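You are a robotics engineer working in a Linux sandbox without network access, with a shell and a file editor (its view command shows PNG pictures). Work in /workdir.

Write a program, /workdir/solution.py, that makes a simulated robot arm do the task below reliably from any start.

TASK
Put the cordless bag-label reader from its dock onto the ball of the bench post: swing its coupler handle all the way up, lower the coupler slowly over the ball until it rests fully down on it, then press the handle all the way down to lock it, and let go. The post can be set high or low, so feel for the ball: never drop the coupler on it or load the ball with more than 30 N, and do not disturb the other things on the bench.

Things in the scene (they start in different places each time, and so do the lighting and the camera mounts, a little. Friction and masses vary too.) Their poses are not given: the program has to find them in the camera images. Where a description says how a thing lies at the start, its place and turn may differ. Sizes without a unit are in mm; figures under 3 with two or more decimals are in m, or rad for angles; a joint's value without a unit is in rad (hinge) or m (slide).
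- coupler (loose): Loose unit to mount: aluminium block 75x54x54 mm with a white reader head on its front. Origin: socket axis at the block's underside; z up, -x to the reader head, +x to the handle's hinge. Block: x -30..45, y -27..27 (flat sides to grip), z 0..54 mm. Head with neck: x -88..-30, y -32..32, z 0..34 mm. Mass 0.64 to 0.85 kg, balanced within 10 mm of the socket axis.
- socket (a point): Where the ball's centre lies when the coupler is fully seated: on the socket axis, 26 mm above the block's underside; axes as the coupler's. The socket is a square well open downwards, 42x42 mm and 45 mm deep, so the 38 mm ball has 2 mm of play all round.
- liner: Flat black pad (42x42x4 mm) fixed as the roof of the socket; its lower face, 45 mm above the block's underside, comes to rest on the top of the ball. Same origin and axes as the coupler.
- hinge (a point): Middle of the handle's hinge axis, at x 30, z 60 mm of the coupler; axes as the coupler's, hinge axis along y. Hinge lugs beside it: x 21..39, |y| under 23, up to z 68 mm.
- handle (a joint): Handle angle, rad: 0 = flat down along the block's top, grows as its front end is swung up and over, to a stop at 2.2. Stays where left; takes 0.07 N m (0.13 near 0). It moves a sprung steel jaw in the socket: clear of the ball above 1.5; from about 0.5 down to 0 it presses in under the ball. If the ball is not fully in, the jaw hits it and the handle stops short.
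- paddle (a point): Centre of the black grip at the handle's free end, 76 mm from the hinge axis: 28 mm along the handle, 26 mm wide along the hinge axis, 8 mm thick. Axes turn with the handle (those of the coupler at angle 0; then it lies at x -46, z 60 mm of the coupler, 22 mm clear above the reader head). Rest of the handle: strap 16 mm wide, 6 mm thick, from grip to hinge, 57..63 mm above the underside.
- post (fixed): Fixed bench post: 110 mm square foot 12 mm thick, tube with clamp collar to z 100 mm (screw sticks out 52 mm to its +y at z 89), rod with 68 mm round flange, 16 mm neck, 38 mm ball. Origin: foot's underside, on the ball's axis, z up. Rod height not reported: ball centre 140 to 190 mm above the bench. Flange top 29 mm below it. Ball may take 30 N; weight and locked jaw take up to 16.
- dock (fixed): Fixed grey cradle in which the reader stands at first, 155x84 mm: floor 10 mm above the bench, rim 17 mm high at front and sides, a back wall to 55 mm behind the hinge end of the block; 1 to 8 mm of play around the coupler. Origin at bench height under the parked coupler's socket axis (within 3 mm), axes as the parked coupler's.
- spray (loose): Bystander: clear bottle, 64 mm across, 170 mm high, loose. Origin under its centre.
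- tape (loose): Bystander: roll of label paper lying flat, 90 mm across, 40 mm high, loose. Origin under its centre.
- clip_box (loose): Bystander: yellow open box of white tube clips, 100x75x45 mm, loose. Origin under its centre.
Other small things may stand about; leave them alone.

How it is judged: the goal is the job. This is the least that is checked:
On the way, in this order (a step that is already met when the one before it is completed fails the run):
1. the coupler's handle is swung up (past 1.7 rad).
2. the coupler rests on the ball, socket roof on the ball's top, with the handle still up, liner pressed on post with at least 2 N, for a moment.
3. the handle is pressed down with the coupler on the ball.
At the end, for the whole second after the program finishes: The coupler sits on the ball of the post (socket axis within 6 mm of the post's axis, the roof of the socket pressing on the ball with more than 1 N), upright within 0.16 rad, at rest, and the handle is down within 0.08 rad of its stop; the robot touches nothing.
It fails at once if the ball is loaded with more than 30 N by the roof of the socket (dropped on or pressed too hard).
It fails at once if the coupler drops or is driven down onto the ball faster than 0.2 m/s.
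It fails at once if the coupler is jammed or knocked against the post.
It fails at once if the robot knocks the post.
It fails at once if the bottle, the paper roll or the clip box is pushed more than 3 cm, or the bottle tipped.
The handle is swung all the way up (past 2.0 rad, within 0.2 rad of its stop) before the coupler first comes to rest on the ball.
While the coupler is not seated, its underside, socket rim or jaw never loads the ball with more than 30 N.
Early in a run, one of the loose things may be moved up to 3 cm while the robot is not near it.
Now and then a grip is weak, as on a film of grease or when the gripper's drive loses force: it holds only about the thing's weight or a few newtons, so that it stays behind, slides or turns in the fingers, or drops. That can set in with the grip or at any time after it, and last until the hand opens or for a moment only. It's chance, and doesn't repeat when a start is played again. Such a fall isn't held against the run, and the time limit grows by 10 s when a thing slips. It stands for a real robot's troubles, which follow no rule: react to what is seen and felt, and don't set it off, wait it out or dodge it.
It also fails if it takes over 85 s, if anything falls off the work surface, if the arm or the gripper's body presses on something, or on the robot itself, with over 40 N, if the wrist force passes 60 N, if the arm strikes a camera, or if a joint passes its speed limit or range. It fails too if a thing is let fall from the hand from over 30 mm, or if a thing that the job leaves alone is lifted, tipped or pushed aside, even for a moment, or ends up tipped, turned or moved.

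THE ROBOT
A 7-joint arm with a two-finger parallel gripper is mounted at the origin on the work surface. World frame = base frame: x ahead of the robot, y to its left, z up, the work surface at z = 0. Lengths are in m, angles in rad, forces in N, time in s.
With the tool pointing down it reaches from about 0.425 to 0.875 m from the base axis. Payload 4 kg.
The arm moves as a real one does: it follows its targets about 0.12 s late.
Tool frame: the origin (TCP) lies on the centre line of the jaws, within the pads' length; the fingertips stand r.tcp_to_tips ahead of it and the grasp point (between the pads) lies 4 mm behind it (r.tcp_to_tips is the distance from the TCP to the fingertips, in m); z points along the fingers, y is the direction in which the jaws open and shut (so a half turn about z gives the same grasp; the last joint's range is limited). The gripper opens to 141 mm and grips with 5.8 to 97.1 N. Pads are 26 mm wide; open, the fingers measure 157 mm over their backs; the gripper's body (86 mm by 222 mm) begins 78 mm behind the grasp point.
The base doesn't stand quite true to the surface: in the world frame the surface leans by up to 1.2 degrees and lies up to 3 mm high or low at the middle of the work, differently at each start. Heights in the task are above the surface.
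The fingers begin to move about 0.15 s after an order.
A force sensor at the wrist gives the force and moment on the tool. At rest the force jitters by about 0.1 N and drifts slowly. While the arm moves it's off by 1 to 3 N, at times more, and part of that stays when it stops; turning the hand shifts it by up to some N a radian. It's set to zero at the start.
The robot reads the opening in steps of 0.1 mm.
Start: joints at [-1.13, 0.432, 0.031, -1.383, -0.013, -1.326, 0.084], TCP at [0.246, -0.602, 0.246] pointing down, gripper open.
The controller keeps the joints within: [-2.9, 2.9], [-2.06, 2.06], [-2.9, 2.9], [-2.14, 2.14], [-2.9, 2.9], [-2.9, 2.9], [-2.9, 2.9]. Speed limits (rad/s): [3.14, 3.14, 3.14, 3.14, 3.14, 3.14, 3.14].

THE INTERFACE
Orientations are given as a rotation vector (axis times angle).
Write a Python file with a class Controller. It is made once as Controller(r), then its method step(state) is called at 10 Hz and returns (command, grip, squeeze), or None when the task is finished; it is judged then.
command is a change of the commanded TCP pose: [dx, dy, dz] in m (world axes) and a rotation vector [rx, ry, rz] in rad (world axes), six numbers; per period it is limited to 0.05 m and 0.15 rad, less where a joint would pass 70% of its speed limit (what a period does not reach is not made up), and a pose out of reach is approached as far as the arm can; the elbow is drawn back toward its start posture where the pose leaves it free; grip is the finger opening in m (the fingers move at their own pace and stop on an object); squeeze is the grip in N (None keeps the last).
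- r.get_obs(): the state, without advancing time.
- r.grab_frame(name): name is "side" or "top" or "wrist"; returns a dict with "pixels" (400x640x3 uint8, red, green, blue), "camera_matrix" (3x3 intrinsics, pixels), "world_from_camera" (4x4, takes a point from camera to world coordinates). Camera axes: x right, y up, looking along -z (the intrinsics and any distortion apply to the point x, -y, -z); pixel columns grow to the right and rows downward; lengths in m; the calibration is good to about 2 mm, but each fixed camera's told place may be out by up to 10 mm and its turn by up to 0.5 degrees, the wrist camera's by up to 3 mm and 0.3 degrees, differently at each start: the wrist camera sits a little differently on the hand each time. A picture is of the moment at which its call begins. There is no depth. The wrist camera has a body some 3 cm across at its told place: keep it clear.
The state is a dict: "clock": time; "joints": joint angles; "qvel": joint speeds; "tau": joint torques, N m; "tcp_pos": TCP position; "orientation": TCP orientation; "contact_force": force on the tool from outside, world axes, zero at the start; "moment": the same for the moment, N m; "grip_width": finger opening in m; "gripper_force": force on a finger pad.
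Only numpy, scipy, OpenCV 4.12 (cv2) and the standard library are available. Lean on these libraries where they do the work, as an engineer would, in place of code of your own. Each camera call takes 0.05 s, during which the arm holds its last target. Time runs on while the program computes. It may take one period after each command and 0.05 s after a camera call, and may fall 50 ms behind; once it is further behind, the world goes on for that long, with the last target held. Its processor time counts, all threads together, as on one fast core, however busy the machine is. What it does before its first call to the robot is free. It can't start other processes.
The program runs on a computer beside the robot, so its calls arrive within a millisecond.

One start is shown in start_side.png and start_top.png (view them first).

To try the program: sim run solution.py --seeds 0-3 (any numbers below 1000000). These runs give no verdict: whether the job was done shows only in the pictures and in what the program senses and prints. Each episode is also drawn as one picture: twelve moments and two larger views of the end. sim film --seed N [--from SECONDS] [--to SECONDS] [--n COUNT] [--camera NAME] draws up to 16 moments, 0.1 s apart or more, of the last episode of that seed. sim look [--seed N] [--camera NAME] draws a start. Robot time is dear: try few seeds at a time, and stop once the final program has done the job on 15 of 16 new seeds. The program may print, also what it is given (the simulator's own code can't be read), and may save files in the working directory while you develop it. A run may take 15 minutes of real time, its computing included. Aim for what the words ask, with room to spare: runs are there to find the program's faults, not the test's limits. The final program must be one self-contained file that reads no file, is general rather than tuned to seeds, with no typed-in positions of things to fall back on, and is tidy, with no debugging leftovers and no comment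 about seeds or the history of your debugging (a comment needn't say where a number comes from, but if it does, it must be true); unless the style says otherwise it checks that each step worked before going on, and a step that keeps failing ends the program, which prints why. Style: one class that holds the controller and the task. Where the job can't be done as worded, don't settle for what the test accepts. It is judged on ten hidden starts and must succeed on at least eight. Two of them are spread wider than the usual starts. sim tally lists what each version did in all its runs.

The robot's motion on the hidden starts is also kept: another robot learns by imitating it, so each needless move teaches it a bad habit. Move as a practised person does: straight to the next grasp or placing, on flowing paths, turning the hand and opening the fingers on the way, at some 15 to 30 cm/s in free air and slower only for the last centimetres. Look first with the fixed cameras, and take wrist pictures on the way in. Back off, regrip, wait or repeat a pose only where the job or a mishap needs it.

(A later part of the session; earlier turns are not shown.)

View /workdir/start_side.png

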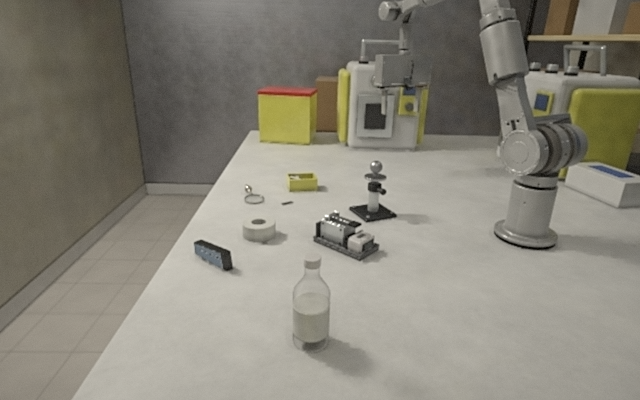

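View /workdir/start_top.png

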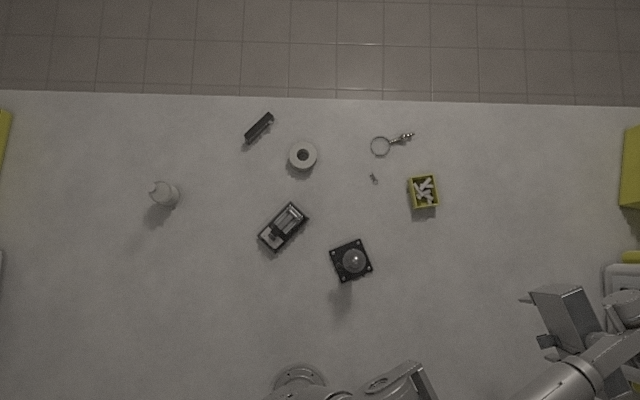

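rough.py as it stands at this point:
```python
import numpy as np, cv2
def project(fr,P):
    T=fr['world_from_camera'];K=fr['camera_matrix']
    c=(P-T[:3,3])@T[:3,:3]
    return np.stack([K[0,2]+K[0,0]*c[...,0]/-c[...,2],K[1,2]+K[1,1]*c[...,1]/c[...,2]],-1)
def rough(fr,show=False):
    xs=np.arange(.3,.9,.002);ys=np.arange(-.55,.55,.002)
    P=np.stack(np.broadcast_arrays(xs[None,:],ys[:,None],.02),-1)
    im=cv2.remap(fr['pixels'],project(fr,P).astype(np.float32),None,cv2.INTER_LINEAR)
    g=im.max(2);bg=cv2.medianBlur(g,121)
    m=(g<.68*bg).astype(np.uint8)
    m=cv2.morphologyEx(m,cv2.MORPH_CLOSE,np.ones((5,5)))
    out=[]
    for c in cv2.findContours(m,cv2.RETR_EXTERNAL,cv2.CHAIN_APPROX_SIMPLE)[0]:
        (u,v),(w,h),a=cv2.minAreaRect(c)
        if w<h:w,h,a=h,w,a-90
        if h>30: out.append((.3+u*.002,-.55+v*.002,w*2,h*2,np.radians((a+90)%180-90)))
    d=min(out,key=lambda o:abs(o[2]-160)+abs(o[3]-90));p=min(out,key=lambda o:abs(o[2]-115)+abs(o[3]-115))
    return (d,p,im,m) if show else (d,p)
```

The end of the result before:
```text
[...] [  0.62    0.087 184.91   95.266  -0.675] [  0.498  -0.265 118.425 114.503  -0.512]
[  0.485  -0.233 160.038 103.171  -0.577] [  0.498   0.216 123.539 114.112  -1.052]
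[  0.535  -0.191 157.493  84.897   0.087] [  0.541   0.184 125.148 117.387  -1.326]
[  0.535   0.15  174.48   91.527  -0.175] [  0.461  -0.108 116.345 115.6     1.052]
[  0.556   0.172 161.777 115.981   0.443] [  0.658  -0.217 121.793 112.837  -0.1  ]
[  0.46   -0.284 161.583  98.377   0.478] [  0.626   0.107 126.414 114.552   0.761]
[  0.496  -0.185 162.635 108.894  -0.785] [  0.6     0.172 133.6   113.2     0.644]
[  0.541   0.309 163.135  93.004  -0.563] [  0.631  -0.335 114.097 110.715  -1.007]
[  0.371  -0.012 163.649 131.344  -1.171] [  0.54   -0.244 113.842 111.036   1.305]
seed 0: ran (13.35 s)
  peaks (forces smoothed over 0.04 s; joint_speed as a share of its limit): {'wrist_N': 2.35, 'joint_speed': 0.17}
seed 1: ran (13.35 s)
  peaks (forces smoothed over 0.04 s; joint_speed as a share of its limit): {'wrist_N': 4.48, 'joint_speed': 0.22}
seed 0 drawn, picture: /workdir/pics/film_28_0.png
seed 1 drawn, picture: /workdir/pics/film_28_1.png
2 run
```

```bash
cd /workdir; python3 -c "
import cv2,pickle,glob,numpy as np
np.set_printoptions(precision=4,suppress=True,linewidth=200)
for k,f in enumerate(sorted(glob.glob('data/p2_*'))):
  log,fr=pickle.load(open(f,'rb'))
  ims=[x['pixels'][:,:,::-1] for x in fr][1:10]
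  cv2.imwrite('pics/w%d.png'%k,np.vstack([np.hstack(ims[i:i+3]) for i in range(0,9,3)]))
  if k==0:
    for l in log[::2]: print('%.2f'%l['clock'],l['cmd'],(l['tcp_pos']-l['cmd'])*1000,l['contact_force'].round(2),l['grip_width'])
"
```

View /workdir/pics/w0.png

```text
0.00 [ 0.2447 -0.5995  0.2442] [0. 0. 0.] [0. 0. 0.] 0.140535
0.25 [ 0.2473 -0.5925  0.2445] [-1.5915 -6.6168  1.241 ] [-0.25 -0.18 -0.5 ] 0.13743
0.45 [ 0.2545 -0.5725  0.2452] [ -3.4886 -14.1993   1.7352] [-0.63 -0.4   0.25] 0.111105
0.65 [ 0.2659 -0.5413  0.2462] [ -6.4076 -20.1808   1.907 ] [-0.38 -0.23 -0.82] 0.082755
0.85 [ 0.2808 -0.5004  0.2477] [ -8.1138 -25.3114   1.9569] [-0.8  -0.66 -0.32] 0.06102
1.05 [ 0.2985 -0.4517  0.2493] [ -9.2942 -29.4781   1.9926] [-1.04 -0.49  0.85] 0.060075
1.25 [ 0.3185 -0.3966  0.2512] [-10.257  -32.7833   2.0458] [-0.06 -0.14  0.24] 0.05994
1.45 [ 0.3402 -0.337   0.2533] [-11.236  -35.4133   2.1483] [ 1.33  0.91 -0.57] 0.05994
1.65 [ 0.363  -0.2744  0.2555] [-13.0538 -36.8822   2.2786] [-0.65  1.66 -0.4 ] 0.05994
1.90 [ 0.3862 -0.2106  0.2577] [-16.2532 -41.3314   2.4298] [-6.34 -0.92  2.95] 0.05994
2.10 [ 0.4093 -0.1472  0.2599] [-11.9666 -36.9217   2.3326] [0.03 1.01 0.11] 0.05994
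2.30 [ 0.4316 -0.0858  0.262 ] [-10.9998 -34.3949   2.1922] [1.81 0.89 0.74] 0.05994
2.50 [ 0.4525 -0.0283  0.264 ] [-13.34   -31.2674   1.7282] [0.84 1.38 0.15] 0.05994
2.70 [0.4715 0.0238 0.2658] [-12.695  -28.3083   2.1033] [ 0.25 -0.05  0.87] 0.05994
2.90 [0.4878 0.0689 0.2673] [-11.5981 -24.5218   2.3311] [-0.23  1.28 -0.03] 0.05994
3.10 [0.501  0.1051 0.2686] [-10.1002 -19.6897   2.5725] [ 0.14  0.82 -0.17] 0.05994
3.30 [0.5104 0.1309 0.2695] [ -7.9198 -13.5277   2.8439] [-0.17  1.19 -0.31] 0.05994
3.50 [0.5154 0.1447 0.2699] [-2.7426 -6.6131  2.5638] [ 0.23  1.44 -0.48] 0.05994
3.70 [0.5161 0.1465 0.27  ] [ 0.6334 -2.4171  2.2549] [ 0.21  0.84 -0.38] 0.05994
3.90 [0.5161 0.1465 0.27  ] [ 0.869  -4.6253  2.2964] [-0.22  1.03  0.  ] 0.05994
4.10 [0.5161 0.1465 0.27  ] [ 1.4074 -6.4676  2.2548] [-0.06  0.77 -0.35] 0.05994
4.35 [0.5161 0.1465 0.2586] [ 2.6043 -2.2534 11.5128] [0.57 0.88 1.55] 0.05994
4.55 [0.5161 0.1465 0.2313] [ 1.5073  2.655  18.7602] [1.12 1.76 1.23] 0.05994
4.80 [0.5161 0.1465 0.1987] [ 1.197  -1.2293 19.5894] [0.29 0.68 0.72] 0.05994
5.00 [0.5161 0.1465 0.1714] [ 0.8533 -1.4281 16.2015] [-0.43  0.11  0.26] 0.05994
5.20 [0.5161 0.1465 0.16  ] [ 0.6531 -1.1741  6.8742] [ 0.04  0.8  -0.71] 0.05994
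5.40 [0.5161 0.1465 0.16  ] [ 1.2006 -2.5961  2.4231] [0.2  0.44 0.1 ] 0.05994
5.60 [0.5161 0.1465 0.16  ] [-0.3552 -2.9568  1.2515] [-0.02  1.01 -0.02] 0.05994
5.85 [0.5161 0.1465 0.1583] [ 0.3592 -2.5405  3.1263] [0.16 0.76 0.29] 0.05994
6.05 [0.5161 0.1465 0.147 ] [ 3.1464 -1.4719 10.23  ] [0.94 0.63 1.23] 0.05994
6.25 [0.5161 0.1465 0.13  ] [ 2.3428 -1.7245 12.3889] [0.19 1.38 0.71] 0.05994
6.45 [0.5161 0.1465 0.113 ] [ 1.4337 -2.0229 11.3415] [ 0.56  0.65 -0.37] 0.05994
6.65 [0.5161 0.1465 0.1017] [ 1.0811 -2.1524  7.6925] [ 0.12  0.57 -0.19] 0.05994
6.85 [0.5161 0.1465 0.1   ] [ 1.0547 -2.1828  2.7686] [ 0.23  1.04 -0.31] 0.05994
7.05 [0.5161 0.1465 0.1   ] [ 0.4084 -2.4423  1.9027] [ 0.62  0.61 -0.19] 0.05994
7.25 [0.5161 0.1465 0.1   ] [-0.5736 -2.8082  1.2545] [0.01 0.66 0.05] 0.05994
7.50 [0.5208 0.1457 0.1166] [ -2.9199  -1.8412 -11.1531] [-0.05  0.79 -0.75] 0.05994
7.70 [0.5321 0.144  0.1563] [ -5.9438  -0.311  -22.929 ] [-0.23  0.19 -0.35] 0.05994
7.90 [0.5455 0.1419 0.2037] [ -6.2867   0.229  -26.0923] [-0.22  0.79  0.2 ] 0.05994
8.10 [0.5568 0.1402 0.2434] [ -4.3968  -0.0034 -20.76  ] [-0.34  0.93  0.95] 0.05994
8.30 [0.5615 0.1395 0.26  ] [-0.3699 -0.632  -6.9368] [0.12 1.34 1.51] 0.05994
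8.50 [0.5615 0.1395 0.26  ] [ 0.8328 -1.8327  0.7332] [0.42 0.89 0.07] 0.05994
8.70 [0.5615 0.1395 0.26  ] [ 1.062  -2.9865  1.6539] [ 0.01  0.83 -0.06] 0.05994
8.95 [0.562  0.1354 0.26  ] [0.6263 1.222  2.1349] [ 0.02  1.25 -0.18] 0.05994
9.15 [0.5655 0.1078 0.26  ] [-0.6897 15.6853  2.9525] [0.33 1.92 0.59] 0.05994
9.40 [0.5706 0.0662 0.26  ] [ 0.1849 13.1052  3.8739] [ 0.46 -0.42 -1.06] 0.05994
9.60 [0.5758 0.0246 0.26  ] [-2.6224 21.0892  4.1229] [-0.04  1.38  0.09] 0.05994
9.80 [ 0.5792 -0.0029  0.26  ] [-1.6011  6.1717  4.7322] [ 0.25 -1.31  1.47] 0.05994
10.00 [ 0.5797 -0.007   0.26  ] [ 0.5314 -3.1502  3.4096] [ 0.5  -0.16 -0.2 ] 0.05994
10.20 [ 0.5797 -0.007   0.26  ] [1.0975 1.8915 2.505 ] [0.7  1.26 0.37] 0.05994
10.40 [ 0.5797 -0.007   0.26  ] [ 1.1528 -0.2542  2.2779] [0.44 0.93 0.01] 0.05994
10.65 [ 0.5816 -0.0222  0.259 ] [-0.0758  9.4817  2.8586] [ 0.21  1.71 -0.02] 0.05994
10.85 [ 0.5861 -0.0585  0.2565] [-1.2182 19.0453  3.6402] [-0.68  2.25  0.84] 0.05994
11.10 [ 0.5914 -0.1019  0.2535] [-1.6365 19.6303  3.8382] [-0.36  0.74  0.34] 0.05994
11.30 [ 0.5959 -0.1382  0.251 ] [-0.9467 15.8731  3.4565] [-0.16  1.66  0.21] 0.05994
11.50 [ 0.5978 -0.1534  0.25  ] [-0.8788 -0.002   2.6778] [-0.   -0.88 -0.28] 0.05994
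11.70 [ 0.5978 -0.1534  0.25  ] [ 0.6477 -2.9387  2.2645] [-0.03  0.59 -0.2 ] 0.05994
11.90 [ 0.5978 -0.1534  0.25  ] [ 1.5291 -1.3125  1.9841] [0.13 0.89 0.19] 0.05994
```

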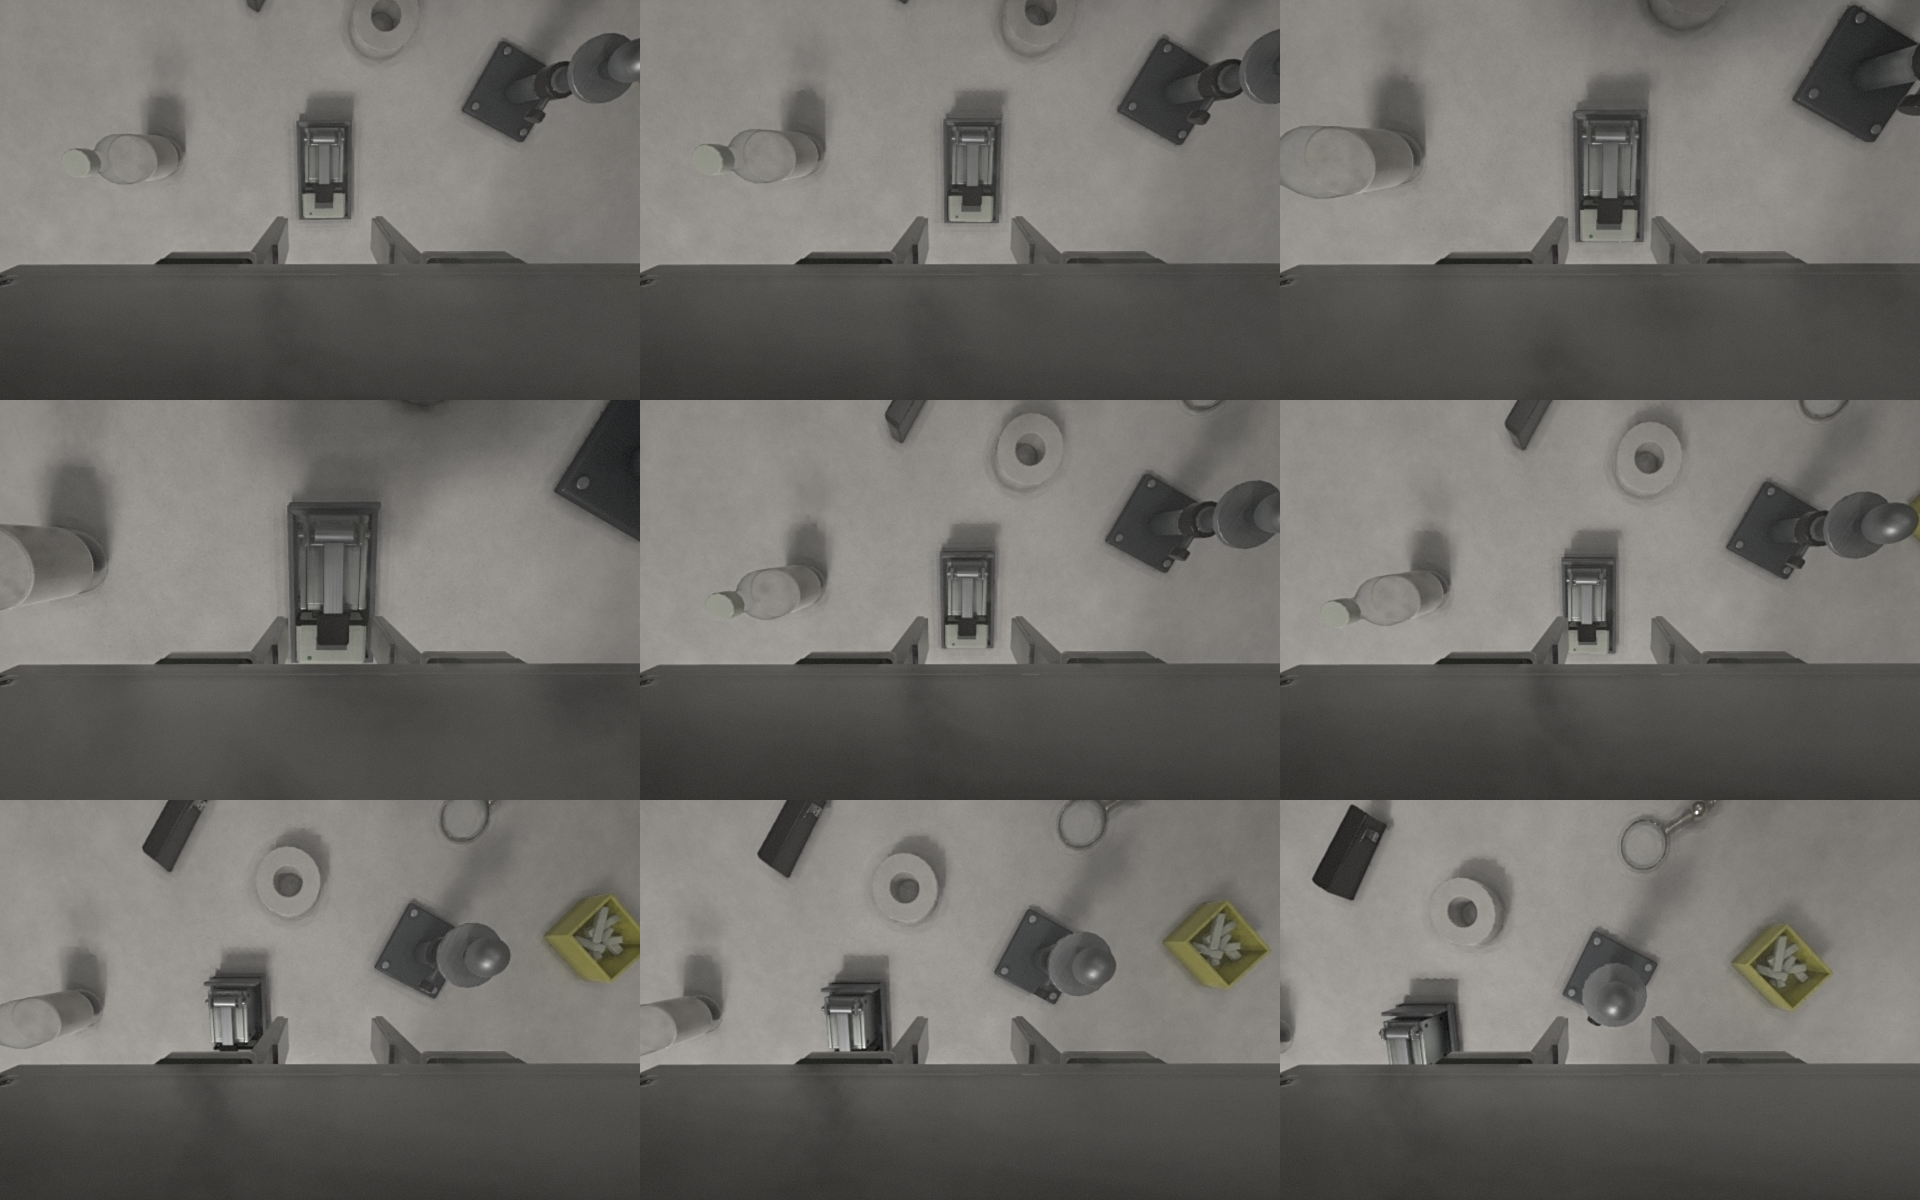

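```bash
cd /workdir; python3 -c "
import cv2,pickle,glob,numpy as np
np.set_printoptions(precision=2,suppress=True,linewidth=200)
rows=[]
for k,f in enumerate(sorted(glob.glob('data/p2_*'))):
  log,fr=pickle.load(open(f,'rb'))
  z=lambda i,x,y:cv2.resize(cv2.convertScaleAbs(fr[i]['pixels'][y:y+180,x:x+150,::-1],alpha=1.5),None,fx=4,fy=4,interpolation=cv2.INTER_CUBIC)
  rows.append(np.hstack([z(3,255,90),z(4,255,90),z(8,[370,130][k],90)]))
  if k==1:
    for l in log[30:]: print('%.2f'%l['clock'],l['cmd']*1000,(l['tcp_pos']-l['cmd'])*1000,l['contact_force'].round(2),l['qvel'])
cv2.imwrite('pics/z.png',np.vstack(rows))
"
```

View /workdir/pics/z.png

View /workdir/pics/film_28_1.png

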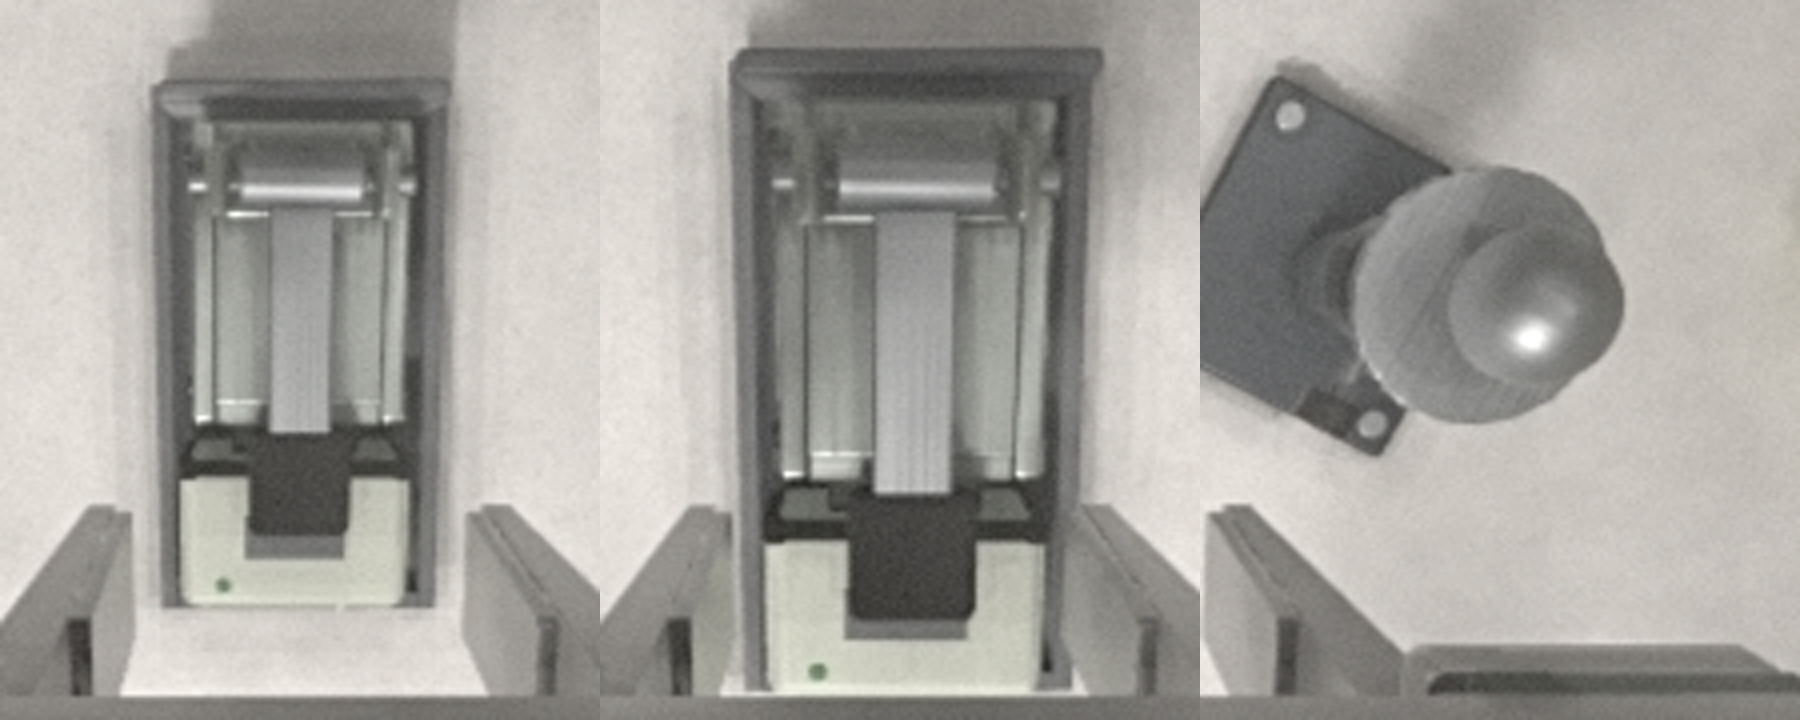

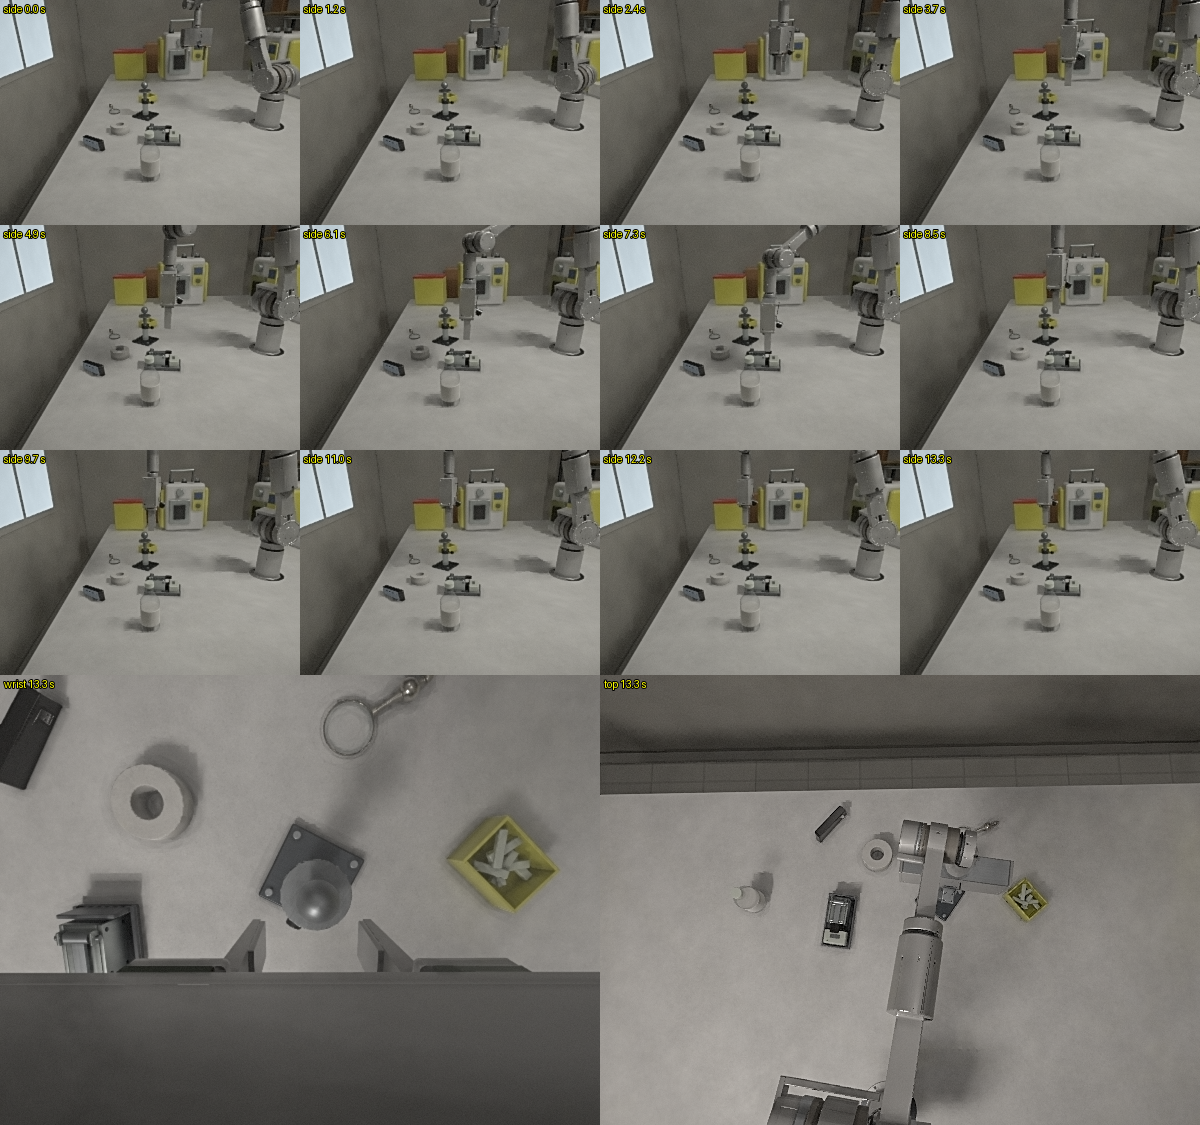

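```bash
cd /workdir; python3 -c "
import cv2,pickle,glob,numpy as np
from scipy.spatial.transform import Rotation as R
np.set_printoptions(precision=3,suppress=True,linewidth=200)
for k,f in enumerate(sorted(glob.glob('data/p2_*'))):
  log,fr=pickle.load(open(f,'rb'))
  for l in log[32:75]+log[105:]: print('%.2f'%l['clock'],(l['cmd']*1000).round(1),((l['tcp_pos']-l['cmd'])*1000).round(1),R.from_rotvec(l['orientation']).as_matrix()[:2,2],l['joints'],l['contact_force'].round(1))
  for x in fr:
    o=x['obs'];T=np.eye(4);T[:3,:3]=R.from_rotvec(o['orientation']).as_matrix();T[:3,3]=o['tcp_pos']
    M=np.linalg.inv(T)@x['world_from_camera'];print(M[:3,3]*1000,R.from_matrix(M[:3,:3]).as_rotvec())
"
```

```text
3.30 [510.4 130.9 269.5] [ -7.9 -13.5   2.8] [ 0.006 -0.004] [-0.026  0.115  0.399 -1.748 -0.053 -1.284  0.572] [-0.2  1.2 -0.3]
3.40 [513.5 139.4 269.8] [-5.4 -9.4  2.8] [ 0.007 -0.003] [-0.001  0.131  0.398 -1.729 -0.058 -1.287  0.579] [0.5 1.1 0.3]
3.50 [515.4 144.7 269.9] [-2.7 -6.6  2.6] [ 0.008 -0.002] [ 0.02   0.144  0.391 -1.714 -0.062 -1.289  0.582] [ 0.2  1.4 -0.5]
3.60 [516.1 146.5 270. ] [-0.6 -3.9  2.3] [ 0.007 -0.002] [ 0.037  0.152  0.38  -1.704 -0.063 -1.29   0.583] [ 0.5  1.1 -0.7]
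3.70 [516.1 146.5 270. ] [ 0.6 -2.4  2.3] [ 0.007 -0.002] [ 0.051  0.157  0.367 -1.698 -0.063 -1.292  0.583] [ 0.2  0.8 -0.4]
3.80 [516.1 146.5 270. ] [ 1.1 -3.1  2.3] [ 0.006 -0.004] [ 0.064  0.16   0.352 -1.695 -0.063 -1.293  0.581] [ 0.5  1.  -0.2]
3.90 [516.1 146.5 270. ] [ 0.9 -4.6  2.3] [ 0.005 -0.005] [ 0.076  0.162  0.335 -1.692 -0.062 -1.295  0.579] [-0.2  1.   0. ]
4.00 [516.1 146.5 270. ] [ 1.2 -6.2  2.3] [ 0.005 -0.005] [ 0.086  0.163  0.32  -1.69  -0.06  -1.295  0.576] [ 0.2  0.8 -0.1]
4.10 [516.1 146.5 270. ] [ 1.4 -6.5  2.3] [ 0.005 -0.004] [ 0.095  0.165  0.308 -1.687 -0.058 -1.295  0.574] [-0.1  0.8 -0.4]
4.25 [516.1 146.5 266.9] [ 1.1 -4.8  4.9] [ 0.004 -0.003] [ 0.109  0.167  0.295 -1.686 -0.055 -1.294  0.571] [-0.2  0.2 -0.1]
4.35 [516.1 146.5 258.6] [ 2.6 -2.3 11.5] [ 0.009 -0.001] [ 0.122  0.17   0.284 -1.686 -0.054 -1.285  0.57 ] [0.6 0.9 1.6]
4.45 [516.1 146.5 246.2] [ 2.8  0.4 16.4] [ 0.011 -0.   ] [ 0.137  0.176  0.273 -1.696 -0.054 -1.267  0.569] [0.2 0.5 1.1]
4.55 [516.1 146.5 231.3] [ 1.5  2.7 18.8] [0.008 0.   ] [ 0.148  0.184  0.265 -1.715 -0.054 -1.242  0.569] [1.1 1.8 1.2]
4.70 [516.1 146.5 215. ] [ 1.   0.1 17.4] [ 0.006 -0.   ] [ 0.16   0.197  0.247 -1.741 -0.054 -1.205  0.569] [ 0.7 -0.1  0.9]
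4.80 [516.1 146.5 198.7] [ 1.2 -1.2 19.6] [0.006 0.   ] [ 0.169  0.209  0.234 -1.76  -0.054 -1.173  0.569] [0.3 0.7 0.7]
4.90 [516.1 146.5 183.8] [ 1.1 -1.6 18.7] [ 0.005 -0.   ] [ 0.179  0.223  0.222 -1.781 -0.056 -1.139  0.57 ] [-0.   0.9  0. ]
5.00 [516.1 146.5 171.4] [ 0.9 -1.4 16.2] [ 0.005 -0.   ] [ 0.19   0.236  0.211 -1.8   -0.057 -1.107  0.571] [-0.4  0.1  0.3]
5.10 [516.1 146.5 163.1] [ 0.6 -0.6 12.2] [ 0.004 -0.   ] [ 0.199  0.249  0.201 -1.815 -0.058 -1.08   0.572] [ 0.2  1.8 -0.8]
5.20 [516.1 146.5 160. ] [ 0.7 -1.2  6.9] [ 0.005 -0.001] [ 0.208  0.258  0.191 -1.824 -0.058 -1.061  0.572] [ 0.   0.8 -0.7]
5.30 [516.1 146.5 160. ] [ 1.  -1.9  3.2] [ 0.005 -0.002] [ 0.216  0.263  0.181 -1.827 -0.058 -1.052  0.571] [ 0.1  0.5 -0.4]
5.40 [516.1 146.5 160. ] [ 1.2 -2.6  2.4] [ 0.006 -0.004] [ 0.223  0.264  0.172 -1.827 -0.058 -1.05   0.569] [0.2 0.4 0.1]
5.50 [516.1 146.5 160. ] [ 0.5 -2.8  1.8] [ 0.005 -0.004] [ 0.23   0.265  0.163 -1.827 -0.055 -1.05   0.566] [0.2 0.5 0.1]
5.60 [516.1 146.5 160. ] [-0.4 -3.   1.3] [ 0.004 -0.004] [ 0.237  0.266  0.155 -1.827 -0.053 -1.049  0.564] [-0.  1. -0.]
5.70 [516.1 146.5 160. ] [-0.6 -3.   1.1] [ 0.003 -0.004] [ 0.243  0.268  0.148 -1.826 -0.05  -1.05   0.562] [ 0.   0.7 -0.2]
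5.85 [516.1 146.5 158.3] [ 0.4 -2.5  3.1] [ 0.005 -0.003] [ 0.25   0.269  0.139 -1.823 -0.047 -1.049  0.559] [0.2 0.8 0.3]
5.95 [516.1 146.5 153.8] [ 1.  -2.3  6.4] [ 0.006 -0.002] [ 0.256  0.272  0.132 -1.823 -0.046 -1.045  0.558] [-0.5  0.9 -0.1]
6.05 [516.1 146.5 147. ] [ 3.1 -1.5 10.2] [ 0.01  -0.001] [ 0.262  0.277  0.125 -1.823 -0.045 -1.035  0.556] [0.9 0.6 1.2]
6.15 [516.1 146.5 138.9] [ 3.4 -1.3 12.1] [ 0.01 -0.  ] [ 0.268  0.284  0.118 -1.83  -0.044 -1.02   0.555] [0.5 1.1 0.3]
6.25 [516.1 146.5 130. ] [ 2.3 -1.7 12.4] [ 0.008 -0.001] [ 0.274  0.294  0.111 -1.839 -0.043 -1.004  0.554] [0.2 1.4 0.7]
6.35 [516.1 146.5 121.1] [ 1.8 -1.9 12.2] [ 0.007 -0.002] [ 0.28   0.304  0.104 -1.849 -0.042 -0.985  0.554] [-0.2  0.5 -0.4]
6.45 [516.1 146.5 113. ] [ 1.4 -2.  11.3] [ 0.006 -0.002] [ 0.285  0.315  0.097 -1.858 -0.041 -0.965  0.553] [ 0.6  0.6 -0.4]
6.55 [516.1 146.5 106.2] [ 1.2 -2.1  9.9] [ 0.006 -0.002] [ 0.291  0.325  0.091 -1.866 -0.041 -0.948  0.552] [0.2 1.5 0.2]
6.65 [516.1 146.5 101.7] [ 1.1 -2.2  7.7] [ 0.006 -0.002] [ 0.296  0.334  0.085 -1.872 -0.04  -0.933  0.551] [ 0.1  0.6 -0.2]
6.75 [516.1 146.5 100. ] [ 1.  -2.2  4.8] [ 0.005 -0.002] [ 0.3    0.34   0.079 -1.875 -0.038 -0.923  0.549] [ 0.4  0.8 -0.2]
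6.85 [516.1 146.5 100. ] [ 1.1 -2.2  2.8] [ 0.006 -0.002] [ 0.305  0.344  0.074 -1.876 -0.036 -0.918  0.548] [ 0.2  1.  -0.3]
6.95 [516.1 146.5 100. ] [ 0.9 -2.3  2.2] [ 0.006 -0.002] [ 0.309  0.345  0.069 -1.876 -0.034 -0.917  0.546] [ 0.2  1.1 -0. ]
7.05 [516.1 146.5 100. ] [ 0.4 -2.4  1.9] [ 0.005 -0.002] [ 0.313  0.345  0.064 -1.876 -0.032 -0.917  0.544] [ 0.6  0.6 -0.2]
7.15 [516.1 146.5 100. ] [-0.1 -2.6  1.6] [ 0.004 -0.003] [ 0.316  0.346  0.059 -1.876 -0.03  -0.917  0.542] [0.2 0.9 0.3]
7.25 [516.1 146.5 100. ] [-0.6 -2.8  1.3] [ 0.003 -0.003] [ 0.32   0.347  0.055 -1.876 -0.029 -0.917  0.54 ] [0.  0.7 0. ]
7.40 [517.3 146.3 104.5] [-0.8 -2.3 -2.5] [ 0.005 -0.002] [ 0.324  0.347  0.05  -1.874 -0.026 -0.917  0.538] [ 0.3  0.5 -0.4]
7.50 [520.8 145.7 116.6] [ -2.9  -1.8 -11.2] [ 0.002 -0.003] [ 0.325  0.347  0.047 -1.864 -0.025 -0.93   0.535] [-0.   0.8 -0.7]
7.60 [525.9 144.9 134.6] [ -5.   -1.4 -18.4] [ 0.001 -0.004] [ 0.325  0.341  0.044 -1.844 -0.023 -0.958  0.53 ] [-0.2  0.6 -1.3]
7.70 [532.1 144.  156.3] [ -5.9  -0.3 -22.9] [ 0.002 -0.003] [ 0.323  0.33   0.042 -1.814 -0.021 -0.998  0.524] [-0.2  0.2 -0.3]
11.00 [588.8 -80.2 255. ] [-2.2 12.1  3.6] [ 0.005 -0.005] [ 0.011  0.325 -0.057 -1.516  0.014 -1.296  0.112] [-0.7 -1.8  0.1]
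11.10 [ 591.4 -101.9  253.5] [-1.6 19.6  3.8] [ 0.006 -0.003] [-0.012  0.335 -0.06  -1.505  0.018 -1.296  0.079] [-0.4  0.7  0.3]
11.20 [ 593.9 -121.8  252.2] [-0.8 21.6  3.7] [ 0.006 -0.002] [-0.041  0.347 -0.062 -1.492  0.02  -1.297  0.042] [0.1 1.2 0.4]
11.30 [ 595.9 -138.2  251. ] [-0.9 15.9  3.5] [ 0.006 -0.003] [-0.075  0.36  -0.066 -1.478  0.022 -1.299  0.008] [-0.2  1.7  0.2]
11.40 [ 597.3 -149.3  250.3] [-1.5  6.3  3.1] [ 0.006 -0.005] [-0.105  0.371 -0.07  -1.465  0.023 -1.3   -0.019] [ 0.6 -1.5 -1.3]
11.50 [ 597.8 -153.4  250. ] [-0.9 -0.   2.7] [ 0.005 -0.004] [-0.122  0.378 -0.07  -1.456  0.023 -1.302 -0.036] [-0.  -0.9 -0.3]
11.60 [ 597.8 -153.4  250. ] [ 0.3 -3.   2.3] [ 0.006 -0.003] [-0.13   0.382 -0.067 -1.451  0.024 -1.303 -0.043] [ 0.   0.6 -0.1]
11.70 [ 597.8 -153.4  250. ] [ 0.6 -2.9  2.3] [ 0.006 -0.001] [-0.132  0.382 -0.064 -1.451  0.025 -1.304 -0.045] [-0.   0.6 -0.2]
11.80 [ 597.8 -153.4  250. ] [ 1.2 -1.7  2.1] [ 0.006 -0.   ] [-0.133  0.382 -0.061 -1.451  0.025 -1.304 -0.044] [ 0.1  0.8 -0. ]
11.90 [ 597.8 -153.4  250. ] [ 1.5 -1.3  2. ] [ 0.006 -0.   ] [-0.134  0.382 -0.058 -1.451  0.023 -1.304 -0.044] [0.1 0.9 0.2]
12.00 [ 597.8 -153.4  250. ] [ 1.7 -1.5  1.9] [ 0.006 -0.001] [-0.136  0.382 -0.056 -1.451  0.022 -1.304 -0.043] [ 0.5  0.2 -0.2]
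[  66.641   -9.505 -188.513] [2.106 2.107 0.229]
[  66.644   -9.502 -188.514] [2.106 2.107 0.229]
[  66.644   -9.505 -188.511] [2.106 2.107 0.229]
[  66.641   -9.506 -188.517] [2.106 2.107 0.229]
[  66.643   -9.505 -188.516] [2.106 2.107 0.229]
[  66.644   -9.504 -188.517] [2.106 2.107 0.229]
[  66.645   -9.507 -188.515] [2.106 2.107 0.229]
[  66.642   -9.508 -188.512] [2.106 2.107 0.229]
[  66.644   -9.499 -188.514] [2.106 2.107 0.229]
[  66.642   -9.507 -188.512] [2.106 2.107 0.229]
```

```bash
cd /workdir; cat > t1.py <<'E'
import cv2,pickle,glob,numpy as np
from rough import project
from scipy.spatial.transform import Rotation as R
log,fr=pickle.load(open(glob.glob('data/p2_*')[0],'rb'))
def bp(f,uv,z):
    T=f['world_from_camera'];K=f['camera_matrix'];d=T[:3,:3]@[(uv[0]-K[0,2])/K[0,0],-(uv[1]-K[1,2])/K[1,1],-1];return T[:3,3]+d*(z-T[2,3])/d[2]
def tri(obs):
    from scipy.optimize import least_squares
    return least_squares(lambda p:np.concatenate([project(fr[i],p)-uv for i,uv in obs]),[.5,.1,0]).x
px=lambda x,y:np.array([255+(x+.5)/4-.5,90+(y+.5)/4-.5])
print(tri([(3,px(223,585)),(4,px(218,672))]), bp(fr[4],px(313,556),.074),bp(fr[3],px(299,484),.074))
yaw=-.153;c=bp(fr[4],px(313,556),.074);Rm=R.from_euler('z',yaw).as_matrix();o=c-Rm@[-.046,0,.064]
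ims=[]
for i,z in((4,.064),(4,.034),(3,.034)):
    xs=np.arange(.07,-.1,-.0002);ys=np.arange(.055,-.055,-.0002)
    P=np.stack(np.broadcast_arrays(xs[:,None],ys[None,:],z),-1)@Rm.T+o
    im=cv2.convertScaleAbs(cv2.remap(fr[i]['pixels'],project(fr[i],P).astype(np.float32),None,cv2.INTER_CUBIC),alpha=1.5)[:,:,::-1].copy()
    for x in range(-90,70,10): cv2.line(im,(0,(70-x)*5),(90,(70-x)*5),(0,0,255));cv2.putText(im,str(x),(0,(70-x)*5),0,.4,(0,0,255))
    for y in range(-50,60,10): cv2.line(im,((55-y)*5,800),((55-y)*5,850),(0,0,255))
    ims.append(im)
cv2.imwrite('pics/z.png',np.hstack(ims))
S=[pickle.load(open(f,'rb')) for f in sorted(glob.glob('data/start_*'))]
ims=[]
for d in S[:6]:
    f=d['wrist'];o=d['obs'];Rm=R.from_rotvec(o['orientation']).as_matrix();im=cv2.resize(cv2.convertScaleAbs(f['pixels'],alpha=1.5),None,fx=6,fy=6,interpolation=cv2.INTER_CUBIC)
    for s in(-1,1):
      for p in([.013,s*o['grip_width']/2,.008],[-.013,s*o['grip_width']/2,.008],[.013,s*o['grip_width']/2,-.016]):
        u=(project(f,Rm@p+o['tcp_pos'])+.5)*6-.5;cv2.circle(im,tuple(u.round().astype(int)),2,(0,0,255),-1)
    ims.append(np.hstack([im[1250:1650,1100:1500],im[1250:1650,2500:2900]]))
cv2.imwrite('pics/z2.png',np.hstack([np.vstack(ims[:3]),np.vstack(ims[3:])]))
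E
python3 t1.py
```

View /workdir/pics/z.png

View /workdir/pics/z2.png

```text
[0.47460034 0.16833274 0.04229676] [0.50991589 0.14250181 0.074     ] [0.50915412 0.14281835 0.074     ]
```

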